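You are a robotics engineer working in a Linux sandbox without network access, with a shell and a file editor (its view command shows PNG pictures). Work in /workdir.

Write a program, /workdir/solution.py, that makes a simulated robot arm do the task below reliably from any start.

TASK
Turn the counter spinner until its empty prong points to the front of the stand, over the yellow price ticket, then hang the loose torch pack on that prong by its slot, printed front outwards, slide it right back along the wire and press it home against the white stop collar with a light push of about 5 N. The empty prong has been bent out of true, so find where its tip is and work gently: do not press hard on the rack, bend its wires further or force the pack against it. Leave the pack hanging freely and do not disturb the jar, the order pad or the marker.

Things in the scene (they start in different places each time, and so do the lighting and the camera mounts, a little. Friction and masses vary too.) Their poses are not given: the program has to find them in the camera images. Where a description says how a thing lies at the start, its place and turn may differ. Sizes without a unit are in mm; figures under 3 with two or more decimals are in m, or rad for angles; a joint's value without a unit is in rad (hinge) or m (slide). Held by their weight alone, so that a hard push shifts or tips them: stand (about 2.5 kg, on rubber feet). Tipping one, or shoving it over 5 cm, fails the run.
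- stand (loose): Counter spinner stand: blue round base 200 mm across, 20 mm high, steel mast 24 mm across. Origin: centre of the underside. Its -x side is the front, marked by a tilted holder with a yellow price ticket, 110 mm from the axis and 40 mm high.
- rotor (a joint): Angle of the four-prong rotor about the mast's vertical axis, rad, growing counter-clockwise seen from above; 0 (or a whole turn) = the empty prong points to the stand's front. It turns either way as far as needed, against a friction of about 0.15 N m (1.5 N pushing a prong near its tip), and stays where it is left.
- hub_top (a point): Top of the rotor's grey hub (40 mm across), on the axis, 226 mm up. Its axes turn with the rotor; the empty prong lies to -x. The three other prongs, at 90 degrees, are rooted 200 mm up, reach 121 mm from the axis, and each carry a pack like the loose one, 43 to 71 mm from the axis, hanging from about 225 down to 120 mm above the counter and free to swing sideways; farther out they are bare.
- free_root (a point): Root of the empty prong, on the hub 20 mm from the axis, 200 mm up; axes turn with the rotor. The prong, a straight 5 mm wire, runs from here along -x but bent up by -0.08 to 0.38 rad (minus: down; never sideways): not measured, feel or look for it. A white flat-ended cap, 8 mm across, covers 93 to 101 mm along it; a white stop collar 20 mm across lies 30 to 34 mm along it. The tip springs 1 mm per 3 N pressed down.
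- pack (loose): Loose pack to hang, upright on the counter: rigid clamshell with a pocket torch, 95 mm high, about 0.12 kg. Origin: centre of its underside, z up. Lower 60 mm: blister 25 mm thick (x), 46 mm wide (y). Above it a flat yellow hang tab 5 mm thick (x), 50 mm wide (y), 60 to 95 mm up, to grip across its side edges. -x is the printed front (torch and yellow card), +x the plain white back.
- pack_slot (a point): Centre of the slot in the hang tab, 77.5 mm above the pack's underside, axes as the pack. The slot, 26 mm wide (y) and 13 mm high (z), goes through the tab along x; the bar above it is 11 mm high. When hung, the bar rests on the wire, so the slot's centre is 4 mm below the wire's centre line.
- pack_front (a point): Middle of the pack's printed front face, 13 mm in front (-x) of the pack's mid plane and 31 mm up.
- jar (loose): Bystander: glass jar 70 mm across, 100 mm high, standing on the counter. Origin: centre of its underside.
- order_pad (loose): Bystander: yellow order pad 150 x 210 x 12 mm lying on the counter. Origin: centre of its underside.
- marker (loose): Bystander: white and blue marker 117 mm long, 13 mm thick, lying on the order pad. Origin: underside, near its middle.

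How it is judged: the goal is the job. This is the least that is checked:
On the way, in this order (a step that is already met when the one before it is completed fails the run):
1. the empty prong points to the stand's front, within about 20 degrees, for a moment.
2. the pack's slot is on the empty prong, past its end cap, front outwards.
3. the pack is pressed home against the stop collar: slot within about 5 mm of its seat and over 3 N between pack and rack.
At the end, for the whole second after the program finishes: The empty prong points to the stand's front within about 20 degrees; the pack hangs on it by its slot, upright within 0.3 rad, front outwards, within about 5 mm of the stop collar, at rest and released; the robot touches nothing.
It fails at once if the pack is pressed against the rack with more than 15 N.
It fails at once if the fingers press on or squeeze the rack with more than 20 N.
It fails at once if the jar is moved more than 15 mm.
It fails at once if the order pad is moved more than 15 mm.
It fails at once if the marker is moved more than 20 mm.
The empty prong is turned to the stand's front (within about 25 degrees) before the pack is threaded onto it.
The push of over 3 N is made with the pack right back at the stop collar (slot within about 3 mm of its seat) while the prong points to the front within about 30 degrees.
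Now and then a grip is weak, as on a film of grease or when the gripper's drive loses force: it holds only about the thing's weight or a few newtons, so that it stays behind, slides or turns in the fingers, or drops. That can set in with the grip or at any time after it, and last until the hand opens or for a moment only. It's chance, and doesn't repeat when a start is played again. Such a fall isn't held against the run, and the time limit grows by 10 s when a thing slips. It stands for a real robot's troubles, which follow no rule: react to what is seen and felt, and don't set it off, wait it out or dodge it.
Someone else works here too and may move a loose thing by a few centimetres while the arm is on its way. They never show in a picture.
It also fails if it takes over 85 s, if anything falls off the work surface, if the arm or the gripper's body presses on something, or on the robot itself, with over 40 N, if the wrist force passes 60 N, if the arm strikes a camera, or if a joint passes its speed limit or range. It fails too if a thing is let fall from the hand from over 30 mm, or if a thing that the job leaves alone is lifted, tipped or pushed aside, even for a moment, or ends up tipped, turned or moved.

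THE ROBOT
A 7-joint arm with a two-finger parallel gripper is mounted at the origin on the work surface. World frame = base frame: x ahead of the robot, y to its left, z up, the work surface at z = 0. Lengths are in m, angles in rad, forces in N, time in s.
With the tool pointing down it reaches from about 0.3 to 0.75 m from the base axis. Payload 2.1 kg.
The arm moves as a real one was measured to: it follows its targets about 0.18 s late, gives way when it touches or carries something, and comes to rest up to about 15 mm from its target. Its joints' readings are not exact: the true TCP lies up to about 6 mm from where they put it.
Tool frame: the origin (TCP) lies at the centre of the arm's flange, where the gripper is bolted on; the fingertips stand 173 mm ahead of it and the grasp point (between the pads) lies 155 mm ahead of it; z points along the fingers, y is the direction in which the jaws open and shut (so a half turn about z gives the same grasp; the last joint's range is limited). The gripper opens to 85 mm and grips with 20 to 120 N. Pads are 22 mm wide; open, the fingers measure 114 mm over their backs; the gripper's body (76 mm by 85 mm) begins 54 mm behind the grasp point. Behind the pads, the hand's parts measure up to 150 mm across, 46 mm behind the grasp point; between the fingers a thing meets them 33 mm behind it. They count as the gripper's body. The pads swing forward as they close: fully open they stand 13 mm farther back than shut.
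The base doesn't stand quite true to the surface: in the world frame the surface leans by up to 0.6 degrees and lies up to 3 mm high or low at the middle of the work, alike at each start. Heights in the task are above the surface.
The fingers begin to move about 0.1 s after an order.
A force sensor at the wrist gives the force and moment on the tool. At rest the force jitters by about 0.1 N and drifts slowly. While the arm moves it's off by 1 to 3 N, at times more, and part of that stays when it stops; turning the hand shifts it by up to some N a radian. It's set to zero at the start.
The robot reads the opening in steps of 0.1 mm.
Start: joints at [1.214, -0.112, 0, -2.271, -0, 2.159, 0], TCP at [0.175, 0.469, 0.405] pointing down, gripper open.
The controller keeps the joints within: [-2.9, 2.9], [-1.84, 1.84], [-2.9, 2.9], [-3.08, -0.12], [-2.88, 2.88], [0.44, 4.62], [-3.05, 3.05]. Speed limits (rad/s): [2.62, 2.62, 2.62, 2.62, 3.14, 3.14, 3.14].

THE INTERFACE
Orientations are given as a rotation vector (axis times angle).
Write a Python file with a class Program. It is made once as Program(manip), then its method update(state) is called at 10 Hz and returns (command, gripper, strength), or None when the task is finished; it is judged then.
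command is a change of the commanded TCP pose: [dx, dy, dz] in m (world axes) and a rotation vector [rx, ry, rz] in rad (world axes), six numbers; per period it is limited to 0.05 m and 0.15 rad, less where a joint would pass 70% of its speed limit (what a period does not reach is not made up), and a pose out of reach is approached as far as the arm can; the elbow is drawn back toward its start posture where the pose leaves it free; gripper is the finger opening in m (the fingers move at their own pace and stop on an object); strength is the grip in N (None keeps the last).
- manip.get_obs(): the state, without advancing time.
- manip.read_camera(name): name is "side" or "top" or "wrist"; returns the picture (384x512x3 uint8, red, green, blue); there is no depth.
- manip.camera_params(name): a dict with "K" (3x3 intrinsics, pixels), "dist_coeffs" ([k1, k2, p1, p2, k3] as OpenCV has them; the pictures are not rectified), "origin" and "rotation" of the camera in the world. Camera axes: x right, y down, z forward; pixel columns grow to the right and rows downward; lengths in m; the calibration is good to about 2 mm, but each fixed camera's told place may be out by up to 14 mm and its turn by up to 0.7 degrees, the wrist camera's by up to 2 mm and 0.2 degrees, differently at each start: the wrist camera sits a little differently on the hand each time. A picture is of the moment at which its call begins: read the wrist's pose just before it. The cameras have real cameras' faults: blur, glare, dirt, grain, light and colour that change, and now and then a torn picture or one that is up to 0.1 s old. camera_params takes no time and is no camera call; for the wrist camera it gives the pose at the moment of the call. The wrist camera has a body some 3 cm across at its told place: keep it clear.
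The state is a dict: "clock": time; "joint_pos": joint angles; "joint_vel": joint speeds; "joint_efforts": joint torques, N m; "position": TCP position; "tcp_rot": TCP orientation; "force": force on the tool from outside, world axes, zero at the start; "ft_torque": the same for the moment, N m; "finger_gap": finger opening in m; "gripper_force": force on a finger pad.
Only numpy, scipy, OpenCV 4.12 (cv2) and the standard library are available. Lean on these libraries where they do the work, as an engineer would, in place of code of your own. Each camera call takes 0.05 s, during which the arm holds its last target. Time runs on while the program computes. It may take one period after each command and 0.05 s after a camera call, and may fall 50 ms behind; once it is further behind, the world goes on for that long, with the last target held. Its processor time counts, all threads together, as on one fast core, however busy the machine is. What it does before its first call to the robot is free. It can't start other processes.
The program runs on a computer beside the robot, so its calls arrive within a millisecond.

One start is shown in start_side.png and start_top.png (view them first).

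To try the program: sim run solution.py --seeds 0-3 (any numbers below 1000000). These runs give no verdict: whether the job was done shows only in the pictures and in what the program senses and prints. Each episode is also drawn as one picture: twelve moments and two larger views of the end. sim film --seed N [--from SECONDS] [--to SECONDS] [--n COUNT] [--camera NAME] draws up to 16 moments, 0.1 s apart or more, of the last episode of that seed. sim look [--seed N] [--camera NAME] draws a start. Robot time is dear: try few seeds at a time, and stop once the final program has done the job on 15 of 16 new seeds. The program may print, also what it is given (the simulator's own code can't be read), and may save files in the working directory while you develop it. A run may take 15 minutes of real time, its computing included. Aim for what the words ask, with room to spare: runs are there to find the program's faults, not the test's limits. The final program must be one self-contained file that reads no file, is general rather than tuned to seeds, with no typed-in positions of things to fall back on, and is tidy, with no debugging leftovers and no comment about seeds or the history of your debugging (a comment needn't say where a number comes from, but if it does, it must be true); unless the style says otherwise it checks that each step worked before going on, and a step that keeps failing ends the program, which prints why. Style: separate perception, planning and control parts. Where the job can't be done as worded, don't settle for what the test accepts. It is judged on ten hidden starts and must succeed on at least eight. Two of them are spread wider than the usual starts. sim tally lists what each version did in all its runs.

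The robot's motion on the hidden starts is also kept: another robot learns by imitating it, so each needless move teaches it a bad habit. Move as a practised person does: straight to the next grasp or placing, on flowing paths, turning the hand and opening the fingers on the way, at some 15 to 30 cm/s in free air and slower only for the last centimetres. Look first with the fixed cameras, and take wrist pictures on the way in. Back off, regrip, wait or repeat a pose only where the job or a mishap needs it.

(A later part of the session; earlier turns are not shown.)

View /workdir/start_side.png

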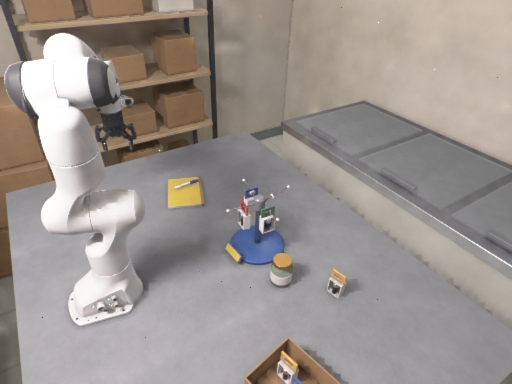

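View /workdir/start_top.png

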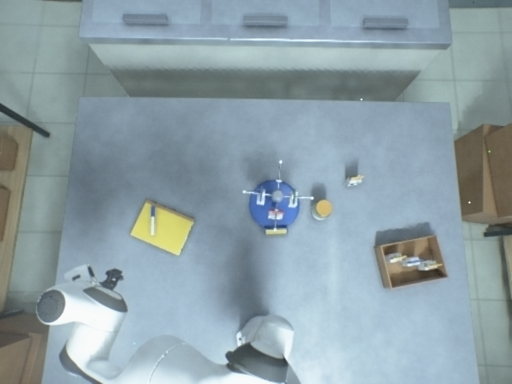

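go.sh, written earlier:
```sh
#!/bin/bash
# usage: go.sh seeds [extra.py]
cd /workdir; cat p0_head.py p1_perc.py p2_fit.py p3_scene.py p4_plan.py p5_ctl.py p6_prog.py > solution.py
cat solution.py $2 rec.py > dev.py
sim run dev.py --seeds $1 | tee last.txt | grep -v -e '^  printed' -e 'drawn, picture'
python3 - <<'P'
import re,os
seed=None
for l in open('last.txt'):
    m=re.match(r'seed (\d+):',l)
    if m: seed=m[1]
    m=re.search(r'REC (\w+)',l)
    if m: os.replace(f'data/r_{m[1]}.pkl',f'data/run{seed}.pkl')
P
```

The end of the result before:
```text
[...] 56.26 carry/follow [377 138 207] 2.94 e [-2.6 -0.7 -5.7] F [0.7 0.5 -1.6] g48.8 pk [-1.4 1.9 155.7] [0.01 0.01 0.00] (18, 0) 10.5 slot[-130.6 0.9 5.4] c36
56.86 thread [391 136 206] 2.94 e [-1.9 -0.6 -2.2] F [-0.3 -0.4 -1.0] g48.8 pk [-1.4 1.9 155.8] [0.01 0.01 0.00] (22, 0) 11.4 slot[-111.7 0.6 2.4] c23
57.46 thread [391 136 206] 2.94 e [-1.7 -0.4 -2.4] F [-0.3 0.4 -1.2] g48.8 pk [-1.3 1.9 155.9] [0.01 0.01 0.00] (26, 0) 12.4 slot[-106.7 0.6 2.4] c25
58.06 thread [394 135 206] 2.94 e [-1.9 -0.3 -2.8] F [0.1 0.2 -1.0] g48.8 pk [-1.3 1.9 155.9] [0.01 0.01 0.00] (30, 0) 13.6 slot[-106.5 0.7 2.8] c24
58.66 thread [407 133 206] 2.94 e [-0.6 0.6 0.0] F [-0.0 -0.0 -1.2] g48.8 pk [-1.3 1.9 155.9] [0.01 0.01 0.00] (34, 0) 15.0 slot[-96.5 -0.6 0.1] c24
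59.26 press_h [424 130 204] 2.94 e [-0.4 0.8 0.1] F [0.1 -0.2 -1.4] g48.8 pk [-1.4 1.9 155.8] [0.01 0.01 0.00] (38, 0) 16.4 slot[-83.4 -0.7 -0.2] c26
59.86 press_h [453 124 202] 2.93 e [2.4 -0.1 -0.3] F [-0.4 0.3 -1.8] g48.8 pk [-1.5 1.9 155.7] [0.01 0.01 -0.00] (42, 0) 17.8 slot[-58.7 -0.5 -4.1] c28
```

```bash
cd /workdir && cat > e3.py <<'E'
from ed import *
sub('p5_ctl.py',"shows as a lasting error in the hand's turn.","shows as a large error that lasts in slow motion.")
sub('p5_ctl.py',"        self.astray = np.linalg.norm(self.error[3:]) > (0.012 if self.astray else 0.04)\n",
"""        size = max(np.linalg.norm(self.error[:3]) / 0.012, np.linalg.norm(self.error[3:]) / 0.04)
        self.astray = size > (0.3 if self.astray else 1.0)
""")
between('p4_plan.py','def righting_plan',None,'''def righting_plan(pack, rack, jar, spots, from_yaw):
    """How to stand a lying pack up: (tilt, grasp yaw, hand pose for setting it down, how it will
    then rest), or None.

    The hand leans towards the tab to grasp, and as far the other way to set the pack down.
    Where there is no room for that, the pack is first laid down somewhere better.
    """
    def roomy(pose):
        way = [backed_off(pose, distance) for distance in (0.0, 0.035, 0.07)]
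        return clearance(way, OPEN, rack, jar) > 0.004 and reachable(pose) and reachable(way[-1])

    def set_down(grasp, rest):
        held, options = tool_frame(grasp).inv() @ pack, []
        for spot in spots[:24:4]:
            for angle in ANGLES[::15]:
                for face in (rest, rest @ HALF_TURN):
                    target = place_pack(face, spot + angle * EZ)
                    pose = hand_pose(target @ held.inv(), grasp[3])
                    if np.abs(pose[4:]).max() < 1.05:
                        cost = abs(pose[3] - grasp[3]) + 6 * np.linalg.norm(spot - pack.p)
                        options.append((cost, pose, target))
        for _, pose, target in sorted(options, key=lambda option: option[0])[:40]:
            if (rest is UPRIGHT or roomy(lying_grasp(target, 0.95, pose[3]))) and roomy(pose):
                return pose
        return None

    lying = ON_FACE if abs(pack.R[2, 0]) > 0.7 else ON_EDGE
    yaws = bearing(pack.p) + wrap(bearing(pack.R[:, 2]) + np.array([0, np.pi]) - bearing(pack.p))
    for tilt in (0.78, 0.6, 0.95, 0.0, -0.4, -0.7):
        rest = UPRIGHT if tilt > 0.5 else lying
        for yaw in sorted(yaws, key=lambda y: abs(y - from_yaw)):
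            grasp = lying_grasp(pack, tilt, yaw)
            pose = set_down(grasp, rest) if roomy(grasp) else None
            if pose is not None:
                return tilt, yaw, pose, rest
    return None


''')
P='p6_prog.py'
sub(P,"""        def check():
            if scene.rack_moved and""","""        def check():
            arm.touching = self.follower.leg > 3.6
            if scene.rack_moved and""")
sub(P,"        scene.expect_rotor(scene.front, 0.08)\n","        arm.touching = False\n        scene.expect_rotor(scene.front, 0.08)\n")
sub(P,"""        arm.halt()
        for _ in range(8):""","""        arm.halt()
        arm.touching = False
        for _ in range(8):""")
sub(P,"""            arm.touching = False
            back =""","""            back =""")
sub(P,"""        if arm.squeeze < 0.4""","""        if arm.squeeze < 0.4""")
sub(P,"""            if along < SEAT - 0.007 or arm.clock > deadline:
""","""            if along < SEAT - 0.007 or arm.clock > deadline:
""")
E
python3 e3.py; export OMP_NUM_THREADS=1 OPENBLAS_NUM_THREADS=1; cat > rp.py <<'E'
exec(open('dbg.py').read())
rng=np.random.default_rng(1); res=[]
for s in (4,6,8,15,12,13):
    log,pics=load(s);V=[viewof(p) for p in pics[:2]];jar=find_jar(V)
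    C=[l for l in log if 'carry' in l['phase'] or 'thread' in l['phase']];rack=Rack(C[-1]['rack']);o=''
    for k in range(16):
        l=C[rng.integers(len(C))];p=l['pose'][:3]+rng.normal(0,.04,3);p[2]=rng.uniform(-np.pi,np.pi)
        pack=place_pack([ON_FACE,ON_EDGE][k%4==0],p)
        if np.linalg.norm((pack(-.04*EZ)-rack.centre)[:2])<.135: continue
        t=time.time();plan=righting_plan(pack,rack,jar,free_spots(pack.p,rack,jar,V[0]),l['pose'][3]);t=time.time()-t
        o+=' %s(%d,r%.2f,d%.2f)'%(plan[0] if plan else 'NONE',t*1000,np.linalg.norm(p[:2]),np.linalg.norm((p-rack.centre)[:2])) if not plan or plan[0]<.5 else ' ok%d'%(t*1000)
    print(s,o)
E
python3 rp.py
```

```text
4  ok47 NONE(59,r0.37,d0.16) 0.0(62,r0.52,d0.27) ok93 NONE(68,r0.42,d0.12) ok47 ok46 ok48 NONE(58,r0.34,d0.20) ok50 NONE(22,r0.36,d0.17) NONE(57,r0.32,d0.22) 0.0(68,r0.51,d0.29) ok49 ok51
6  ok50 ok46 ok59 -0.4(67,r0.45,d0.12) ok49 ok47 NONE(21,r0.54,d0.27) ok66 ok46 0.0(132,r0.34,d0.25) NONE(22,r0.57,d0.27) NONE(21,r0.54,d0.24) 0.0(149,r0.39,d0.21)
8  ok63 -0.4(69,r0.43,d0.17) ok51 0.0(65,r0.52,d0.12) ok47 0.0(71,r0.58,d0.21) 0.0(69,r0.41,d0.19) NONE(22,r0.45,d0.17) ok85 0.0(67,r0.48,d0.13) ok48 ok58
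15  ok48 ok44 ok56 ok43 0.0(102,r0.35,d0.21) ok44 NONE(79,r0.35,d0.21) ok68 ok44 ok42 0.0(131,r0.32,d0.22) ok109 ok57 ok42 ok70
12  ok47 0.0(62,r0.37,d0.15) ok44 -0.7(100,r0.34,d0.18) ok46 ok45 ok43 ok49 ok45 0.0(66,r0.40,d0.10) 0.0(94,r0.71,d0.29) ok59 ok62 ok56
13  ok108 ok47 0.0(131,r0.33,d0.20) NONE(68,r0.36,d0.11) ok46 0.0(67,r0.37,d0.14) ok46 ok47 0.0(69,r0.42,d0.24) ok167 ok44 NONE(79,r0.35,d0.14) 0.0(64,r0.38,d0.20)
```

```bash
cd /workdir && export OMP_NUM_THREADS=1 OPENBLAS_NUM_THREADS=1; sed -i 's/key=lambda option: option\[0\])\[:40\]:/key=lambda option: option[0])[:150]:/' p4_plan.py; python3 rp.py | grep -o 'NONE([^)]*)' | tr '\n' ' '; ./go.sh 100-103; python3 summ.py 100 101 102 103; python3 ends.py 100 101 102 103 15 4 6 13
```

View /workdir/pics/b.png

```text
NONE(61,r0.37,d0.16) NONE(65,r0.42,d0.12) NONE(55,r0.34,d0.20) NONE(21,r0.36,d0.17) NONE(56,r0.32,d0.22) NONE(21,r0.54,d0.27) NONE(22,r0.57,d0.27) NONE(21,r0.54,d0.24) NONE(21,r0.45,d0.17) NONE(70,r0.35,d0.21) NONE(67,r0.36,d0.11) NONE(78,r0.35,d0.14) seed 100: ran (19.97 s, 0.22 s of it while the program computed)
  peaks (forces smoothed over 0.04 s; joint_speed as a share of its limit): {'wrist_N': 5.17, 'joint_speed': 0.45}
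    Pressed home with 4.8 N, -1.2 mm from the seat.
    Done: the pack hangs at the collar.
    REC 72a126 t=18.5
seed 101: ran (20.99 s, 0.24 s of it while the program computed)
  peaks (forces smoothed over 0.04 s; joint_speed as a share of its limit): {'wrist_N': 5.3, 'joint_speed': 0.46}
    Pressed home with 5.1 N, -1.6 mm from the seat.
    Done: the pack hangs at the collar.
    REC e8304c t=19.6
seed 102: ran (24.7 s, 0.25 s of it while the program computed)
  peaks (forces smoothed over 0.04 s; joint_speed as a share of its limit): {'wrist_N': 5.57, 'joint_speed': 0.31}; upsets: ['stand was moved 26 mm at 2.7 s']
    At 2.8 s: the stand has moved.
    Pressed home with 5.2 N, -1.3 mm from the seat.
    Done: the pack hangs at the collar.
    REC 6118ff t=23.2
seed 103: ran (24.57 s, 0.22 s of it while the program computed)
  peaks (forces smoothed over 0.04 s; joint_speed as a share of its limit): {'wrist_N': 6.44, 'joint_speed': 0.35}; upsets: ['stand was moved 18 mm at 2.2 s']
    At 2.3 s: the stand has moved.
    Pressed home with 5.6 N, -0.3 mm from the seat.
    Done: the pack hangs at the collar.
    REC e229f0 t=23.1
4 run
100 T [5.5 8.5 12.5 14.0 16.7 18.5] yaw 2.96 rotor-front 0.03 bend 0.18 entry [0.2 0.4] dtip [-0.2 -1.1 0.3] ride -4.3 press [-35.3 0.3 -4.2] end [-35.6 -0.1 -4.7] [-0.01 0.01 -0.00] held [-0.3 0.3 149.6] q7 2.91 cpu 56
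101 T [6.4 9.8 13.6 15.1 17.8 19.6] yaw 0.02 rotor-front -0.06 bend 0.33 entry [0.6 0.7] dtip [0.4 -1.1 0.3] ride -4.0 press [-34.9 -0.3 -3.9] end [-35.3 -0.4 -3.3] [-0.00 0.11 -0.00] held [-0.6 -0.1 149.7] q7 2.63 cpu 53
102 T [8.0 11.6 15.6 18.0 21.3 23.2] yaw -0.11 rotor-front 0.03 bend 0.12 entry [0.4 0.5] dtip [0.1 -0.6 -0.5] ride -4.5 press [-35.6 1.7 -4.2] end [-36.1 -0.0 -4.1] [-0.01 0.02 0.01] held [-1.2 0.3 154.4] q7 0.80 cpu 54
103 T [7.0 12.1 17.0 18.6 21.3 23.1] yaw 0.20 rotor-front -0.01 bend -0.05 entry [-1.0 0.8] dtip [1.6 -0.5 -0.6] ride -4.4 press [-36.2 -0.3 -4.9] end [-37.1 -0.5 -3.6] [0.01 -0.02 0.01] held [-1.1 -1.1 153.2] q7 2.59 cpu 62
```

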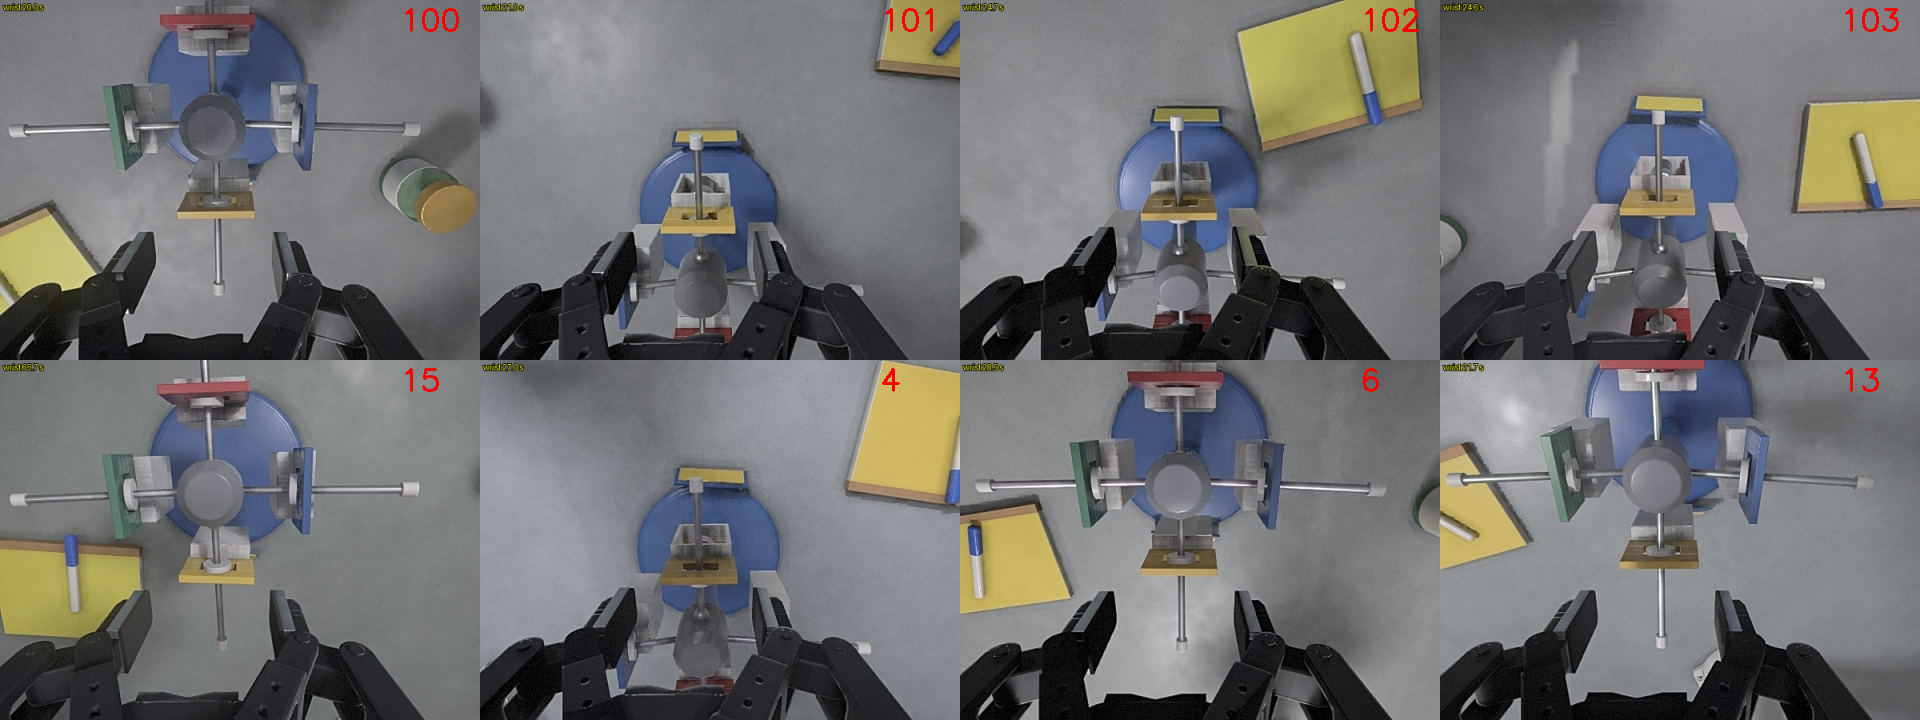

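```bash
cd /workdir && export OMP_NUM_THREADS=1 OPENBLAS_NUM_THREADS=1; cat >> rp.py <<'E'
E
sed -i "s/^        o+=' %s(%d/        if not plan: print('  ',fmt(p,1,2),k%4==0,len(free_spots(pack.p,rack,jar,V[0])),[(t,'%.0f'%(1000*clearance([lying_grasp(pack,t,y)],OPEN,rack,jar)),int(reachable(lying_grasp(pack,t,y))),int(reachable(backed_off(lying_grasp(pack,t,y),.07)))) for t in (.78,0,-.4) for y in bearing(pack.p)+wrap(bearing(pack.R[:,2])+np.array([0,np.pi])-bearing(pack.p))])\n&/" rp.py; python3 rp.py | grep '^  '; python3 show.py 103 5 18 2 | sed 's/tip.*pk/pk/' | cut -c1-150
```

```text
   [0.36 0.07 0.31] False 39 [(0.78, '-60', 1, 1), (0.78, '-60', 0, 0), (0, '55', 1, 0), (0, '53', 0, 0), (-0.4, '56', 0, 0), (-0.4, '56', 0, 0)]
   [0.40 0.13 -0.09] True 33 [(0.78, '-59', 1, 1), (0.78, '-59', 0, 0), (0, '-5', 1, 1), (0, '-5', 1, 1), (-0.4, '59', 1, 0), (-0.4, '5', 1, 0)]
   [0.32 0.11 0.06] False 33 [(0.78, '-61', 1, 1), (0.78, '-61', 0, 0), (0, '62', 0, 0), (0, '56', 0, 0), (-0.4, '56', 0, 0), (-0.4, '56', 0, 0)]
   [0.36 0.06 -1.94] False 40 [(0.78, '-3', 1, 1), (0.78, '-3', 1, 1), (0, '-19', 1, 1), (0, '-19', 1, 1), (-0.4, '-22', 1, 1), (-0.4, '-22', 1, 1)]
   [0.30 0.10 -0.18] True 34 [(0.78, '-18', 1, 1), (0.78, '-18', 0, 0), (0, '81', 0, 0), (0, '67', 0, 0), (-0.4, '75', 0, 0), (-0.4, '75', 0, 0)]
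   [0.51 -0.15 1.65] True 27 [(0.78, '-17', 1, 1), (0.78, '-17', 1, 1), (0, '-23', 1, 1), (0, '-23', 1, 1), (-0.4, '-28', 1, 1), (-0.4, '-28', 1, 1)]
   [0.54 -0.16 0.48] True 27 [(0.78, '-17', 1, 1), (0.78, '-17', 1, 1), (0, '-19', 1, 1), (0, '-19', 1, 1), (-0.4, '-28', 1, 1), (-0.4, '-28', 1, 1)]
   [0.52 -0.13 1.63] False 27 [(0.78, '-36', 1, 1), (0.78, '-36', 1, 1), (0, '-13', 1, 1), (0, '-13', 1, 1), (-0.4, '-32', 1, 1), (-0.4, '-32', 1, 1)]
   [0.45 0.06 -1.74] False 27 [(0.78, '-2', 1, 1), (0.78, '-2', 1, 1), (0, '2', 1, 1), (0, '2', 1, 1), (-0.4, '-53', 1, 1), (-0.4, '-53', 1, 1)]
   [0.35 0.00 0.95] False 15 [(0.78, '-49', 1, 1), (0.78, '-49', 1, 1), (0, '62', 0, 0), (0, '62', 0, 0), (-0.4, '56', 1, 0), (-0.4, '56', 1, 0)]
   [0.36 0.05 -0.72] True 30 [(0.78, '-59', 1, 1), (0.78, '-59', 1, 1), (0, '-22', 1, 1), (0, '-22', 1, 1), (-0.4, '32', 1, 0), (-0.4, '31', 1, 0)]
   [0.34 0.10 -0.50] False 25 [(0.78, '-62', 1, 1), (0.78, '-62', 1, 1), (0, '24', 1, 0), (0, '24', 1, 0), (-0.4, '56', 1, 0), (-0.4, '56', 1, 0)]
5.12 turn_ro/push_pr/follow [377 22 223] 0.53 e [0.8 -3.0 -3.6] F [-0.1 1.7 -0.4] g-0.0 pk [382.2 -311.8 77.5] [0.00 0.00 0.00] (0, 0) 0.2  c12
5.42 turn_ro/push_pr/follow [403 2 223] 0.32 e [6.5 -7.4 -4.4] F [-0.1 4.1 0.4] g-0.0 pk [382.2 -311.8 77.5] [0.00 0.00 0.00] (0, 0) 0.2  c11
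5.72 turn_ro/push_pr/follow [436 -9 223] 0.12 e [10.7 -5.2 -4.2] F [-2.1 4.2 -0.0] g-0.0 pk [382.2 -311.8 77.5] [0.00 0.00 0.00] (0, 0) 0.2  c11
6.03 turn_ro/push_pr/follow [454 -10 223] 0.01 e [12.3 -3.1 -4.0] F [-1.5 0.9 0.1] g-0.0 pk [382.2 -311.8 77.5] [0.00 0.00 0.00] (0, 0) 0.2  c11
6.33 turn_ro/push_pr/follow [458 -10 223] -0.02 e [6.2 -1.2 -2.6] F [-1.5 0.7 0.4] g0.0 pk [382.2 -311.8 77.5] [0.00 0.00 0.00] (0, 0) 0.2  c11
6.58 turn_ro/push_pr/move/fo [455 -10 230] -0.02 e [3.2 0.2 -1.9] F [-1.8 0.5 0.5] g0.0 pk [382.2 -311.8 77.5] [0.00 0.00 0.00] (0, 0) 0.2  c33
6.88 turn_ro/push_pr/move/fo [448 -10 270] -0.14 e [-2.1 1.0 6.8] F [0.2 0.3 -1.0] g0.0 pk [382.2 -311.8 77.5] [0.00 0.00 0.00] (0, 0) 0.2  c22
7.17 pick/follow [446 -23 284] -0.35 e [-3.3 3.2 6.2] F [-0.1 -0.4 0.2] g0.0 pk [382.2 -311.8 77.5] [0.00 0.00 0.00] (0, 0) 0.2  c27
7.42 pick/follow [440 -47 281] -0.59 e [-2.0 -1.2 -6.3] F [-0.3 1.2 0.9] g20.8 pk [382.2 -311.8 77.5] [0.00 0.00 0.00] (0, 0) 0.2  c24
7.62 pick/follow [435 -71 278] -0.84 e [-1.6 0.6 -4.9] F [-0.6 -1.3 0.6] g50.6 pk [382.2 -311.8 77.5] [0.00 0.00 0.00] (0, 0) 0.2  c3
7.92 pick/follow [432 -92 274] -1.00 e [-1.3 2.4 -3.2] F [-0.8 0.0 1.2] g70.0 pk [383.8 -343.8 78.7] [-0.00 -0.00 -0.08] (2, 0) 0.2  c26
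8.22 pick/follow [427 -120 265] -1.25 e [-0.7 0.7 -4.6] F [-0.7 -0.6 0.5] g70.0 pk [383.8 -343.8 78.7] [-0.00 -0.00 -0.08] (2, 0) 0.2  c20
8.43 pick/follow [422 -146 255] -1.49 e [-0.8 0.6 -4.6] F [0.4 -1.1 0.9] g70.0 pk [383.8 -343.8 78.7] [-0.00 -0.00 -0.08] (2, 0) 0.2  c4
8.68 pick/follow [417 -172 245] -1.74 e [-0.2 0.8 -5.0] F [0.1 -0.1 -1.3] g70.0 pk [383.7 -344.2 78.9] [-0.00 -0.00 -0.07] (3, 0) 0.2  c3
8.93 pick/follow [411 -201 234] -2.01 e [0.7 1.9 -4.1] F [-0.6 1.2 -0.5] g70.0 pk [383.4 -344.1 79.5] [-0.00 -0.00 -0.07] (4, 0) 0.2  c20
9.12 pick/follow [406 -227 224] -2.25 e [1.6 0.4 -3.8] F [-0.3 1.4 -0.7] g70.0 pk [383.4 -344.1 79.5] [-0.00 -0.00 -0.07] (4, 0) 0.2  c4
9.38 pick/follow [401 -253 214] -2.50 e [2.3 -2.0 -5.0] F [-0.4 0.3 -1.0] g70.0 pk [383.1 -344.1 79.5] [-0.00 -0.00 -0.08] (5, 0) 0.2  c3
9.62 pick/follow [395 -281 204] -2.77 e [2.3 -1.1 -5.0] F [-1.2 -0.9 -0.7] g70.0 pk [382.8 -343.3 80.2] [-0.01 -0.00 -0.08] (6, 0) 0.2  c20
9.93 pick/follow [390 -309 194] -3.03 e [2.5 -2.7 -4.7] F [0.7 1.4 0.5] g70.0 pk [383.1 -343.3 81.4] [-0.01 -0.00 -0.07] (8, 0) 0.6  c20
10.22 pick/follow [384 -337 176] -3.29 e [2.8 -3.8 -5.6] F [0.2 0.5 0.6] g70.0 pk [383.3 -342.9 81.4] [-0.01 -0.00 -0.06] (10, 0) 1.1  c21
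10.53 pick/follow [383 -343 133] -3.34 e [3.9 -2.4 -11.6] F [-0.1 0.4 0.3] g70.0 pk [383.1 -342.5 81.1] [-0.01 -0.00 -0.06] (12, 0) 1.6  c21
10.82 pick/follow [383 -342 107] -3.34 e [3.2 1.4 -9.9] F [-1.1 -0.3 -1.0] g70.0 pk [383.3 -342.0 81.3] [-0.01 -0.00 -0.06] (14, 0) 2.3  c23
11.12 pick/follow [383 -342 87] -3.34 e [1.5 -0.4 -5.1] F [0.5 0.2 0.3] g70.0 pk [383.4 -341.7 81.3] [-0.01 -0.00 -0.06] (16, 0) 3.1  c21
11.43 pick/follow [383 -342 81] -3.34 e [2.4 0.8 -4.3] F [-0.0 0.8 -0.1] g70.0 pk [383.5 -341.5 81.3] [-0.01 -0.00 -0.05] (18, 0) 3.9  c22
11.72 pick/arrive/pause [383 -342 81] -3.34 e [1.7 0.6 -1.0] F [-0.2 0.2 -0.6] g70.0 pk [383.5 -341.3 81.3] [-0.01 -0.00 -0.05] (20, 0) 4.8  c17
11.93 pick/hold/close_h/pause [383 -342 81] -3.34 e [1.1 0.2 -0.9] F [-0.3 -0.1 0.1] g70.0 pk [383.5 -341.3 81.3] [-0.01 -0.00 -0.05] (20, 0) 4.8  c2
12.12 pick/hold/close_h/pause [383 -342 81] -3.34 e [0.8 0.5 -1.3] F [0.2 0.0 -0.9] g48.9 pk [383.5 -341.3 81.3] [-0.01 -0.00 -0.05] (20, 0) 4.8  c2
12.43 carry/follow [383 -342 108] -3.31 e [0.8 0.5 1.5] F [0.3 0.2 -1.4] g48.9 pk [-0.8 -1.0 153.3] [-0.01 -0.00 -0.00] (2, 0) 3.9 slot[-136.3 -408.1 
12.68 carry/follow [383 -342 151] -3.08 e [1.5 -0.1 12.1] F [1.0 1.1 -1.4] g48.9 pk [-0.8 -1.0 153.4] [-0.01 -0.00 -0.00] (3, 0) 4.4 slot[-136.3 -407.
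12.93 carry/follow [383 -338 189] -2.82 e [-1.9 2.9 8.1] F [-1.0 -0.2 0.2] g48.9 pk [-0.7 -1.0 153.5] [-0.01 -0.00 -0.00] (4, 0) 4.8 slot[-131.4 -410.
13.12 carry/follow [379 -322 205] -2.58 e [-0.9 4.0 2.4] F [-0.3 -0.9 -0.5] g48.9 pk [-0.7 -1.0 153.5] [-0.01 -0.00 -0.00] (4, 0) 4.8 slot[-131.1 -409
13.38 carry/follow [372 -295 209] -2.34 e [-3.6 7.3 -2.8] F [1.6 1.4 0.6] g48.9 pk [-0.8 -1.0 153.5] [-0.01 -0.00 -0.00] (5, 0) 5.3 slot[-128.6 -394.1
13.62 carry/follow [365 -264 212] -2.07 e [-5.4 9.2 -2.5] F [0.1 0.6 -0.7] g48.9 pk [-0.8 -1.0 153.5] [-0.01 -0.00 -0.00] (6, 0) 5.7 slot[-128.1 -367.
13.82 carry/follow [358 -236 214] -1.83 e [-6.0 9.6 -1.5] F [-0.0 -0.5 -2.4] g48.9 pk [-0.8 -1.0 153.5] [-0.01 -0.00 -0.00] (6, 0) 5.7 slot[-128.6 -34
14.07 carry/follow [351 -207 216] -1.58 e [-7.3 11.0 -1.6] F [-1.4 0.7 -2.1] g48.9 pk [-0.7 -1.0 153.5] [-0.01 -0.00 -0.00] (7, 0) 6.2 slot[-129.1 -30
14.32 carry/follow [343 -176 216] -1.31 e [-7.3 8.8 -1.8] F [-0.5 0.9 -0.6] g48.9 pk [-0.7 -1.0 153.4] [-0.01 -0.00 -0.00] (8, 0) 6.6 slot[-130.0 -276
14.53 carry/follow [336 -147 216] -1.07 e [-6.3 9.1 -2.4] F [-0.2 -0.8 -1.7] g48.9 pk [-0.7 -1.0 153.4] [-0.01 -0.00 -0.00] (8, 0) 6.6 slot[-132.3 -24
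14.78 carry/follow [329 -119 215] -0.83 e [-5.8 9.7 -3.0] F [-0.4 -0.1 -1.0] g48.9 pk [-0.8 -1.0 153.4] [-0.01 -0.00 -0.00] (9, 0) 7.1 slot[-134.7 -21
15.03 carry/follow [322 -87 214] -0.56 e [-4.9 7.1 -2.7] F [1.7 -1.2 -2.7] g48.9 pk [-0.8 -1.0 153.5] [-0.01 -0.01 0.00] (10, 0) 7.6 slot[-136.8 -182.
15.32 carry/follow [312 -48 211] -0.29 e [-5.5 8.2 -3.6] F [-0.5 -1.4 -1.2] g48.9 pk [-0.7 -0.9 153.5] [-0.01 -0.01 0.00] (12, 0) 8.5 slot[-138.5 -145
15.62 carry/follow [300 -4 205] -0.07 e [-7.0 8.5 -3.9] F [-1.7 0.2 -0.3] g48.9 pk [-0.8 -0.9 153.6] [-0.01 -0.01 0.00] (14, 0) 9.4 slot[-138.3 -102.1
15.93 carry/follow [292 35 200] 0.12 e [-5.6 10.2 -4.5] F [-0.6 0.5 -1.1] g48.9 pk [-0.8 -1.0 153.6] [-0.01 -0.01 0.00] (16, 0) 10.4 slot[-143.2 -58.7
16.23 carry/follow [295 49 198] 0.19 e [-1.3 5.7 -4.1] F [-1.1 0.5 -1.7] g48.9 pk [-0.8 -1.0 153.5] [-0.01 -0.01 0.00] (18, 0) 11.3 slot[-145.9 -19.6 
16.52 carry/follow [306 55 198] 0.21 e [2.3 3.5 -3.1] F [-0.4 -0.3 -1.3] g48.9 pk [-0.9 -1.0 153.4] [-0.01 -0.01 0.00] (20, 0) 12.2 slot[-142.3 -5.7 4
16.82 carry/follow [318 58 198] 0.21 e [4.1 1.8 -3.0] F [-0.3 -0.0 -1.4] g48.9 pk [-1.0 -1.1 153.3] [-0.01 -0.01 0.00] (22, 0) 13.1 slot[-131.1 -1.1 3
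17.12 thread [324 59 199] 0.20 e [1.9 1.1 -2.2] F [0.2 0.3 -1.4] g48.9 pk [-1.0 -1.1 153.3] [-0.01 -0.00 0.00] (24, 0) 14.0 slot[-118.4 -0.9 2.3] c23
17.43 thread [327 60 199] 0.20 e [0.5 1.0 -1.0] F [-0.6 -0.3 -1.5] g48.9 pk [-1.0 -1.1 153.2] [-0.01 -0.00 0.00] (26, 0) 14.9 slot[-110.8 -1.0 1.2] c2
17.73 thread [333 61 199] 0.20 e [0.5 1.1 0.8] F [-0.2 0.1 -1.4] g48.9 pk [-1.0 -1.1 153.2] [-0.01 -0.00 0.00] (28, 0) 15.8 slot[-107.7 -1.1 -0.7] c32
```

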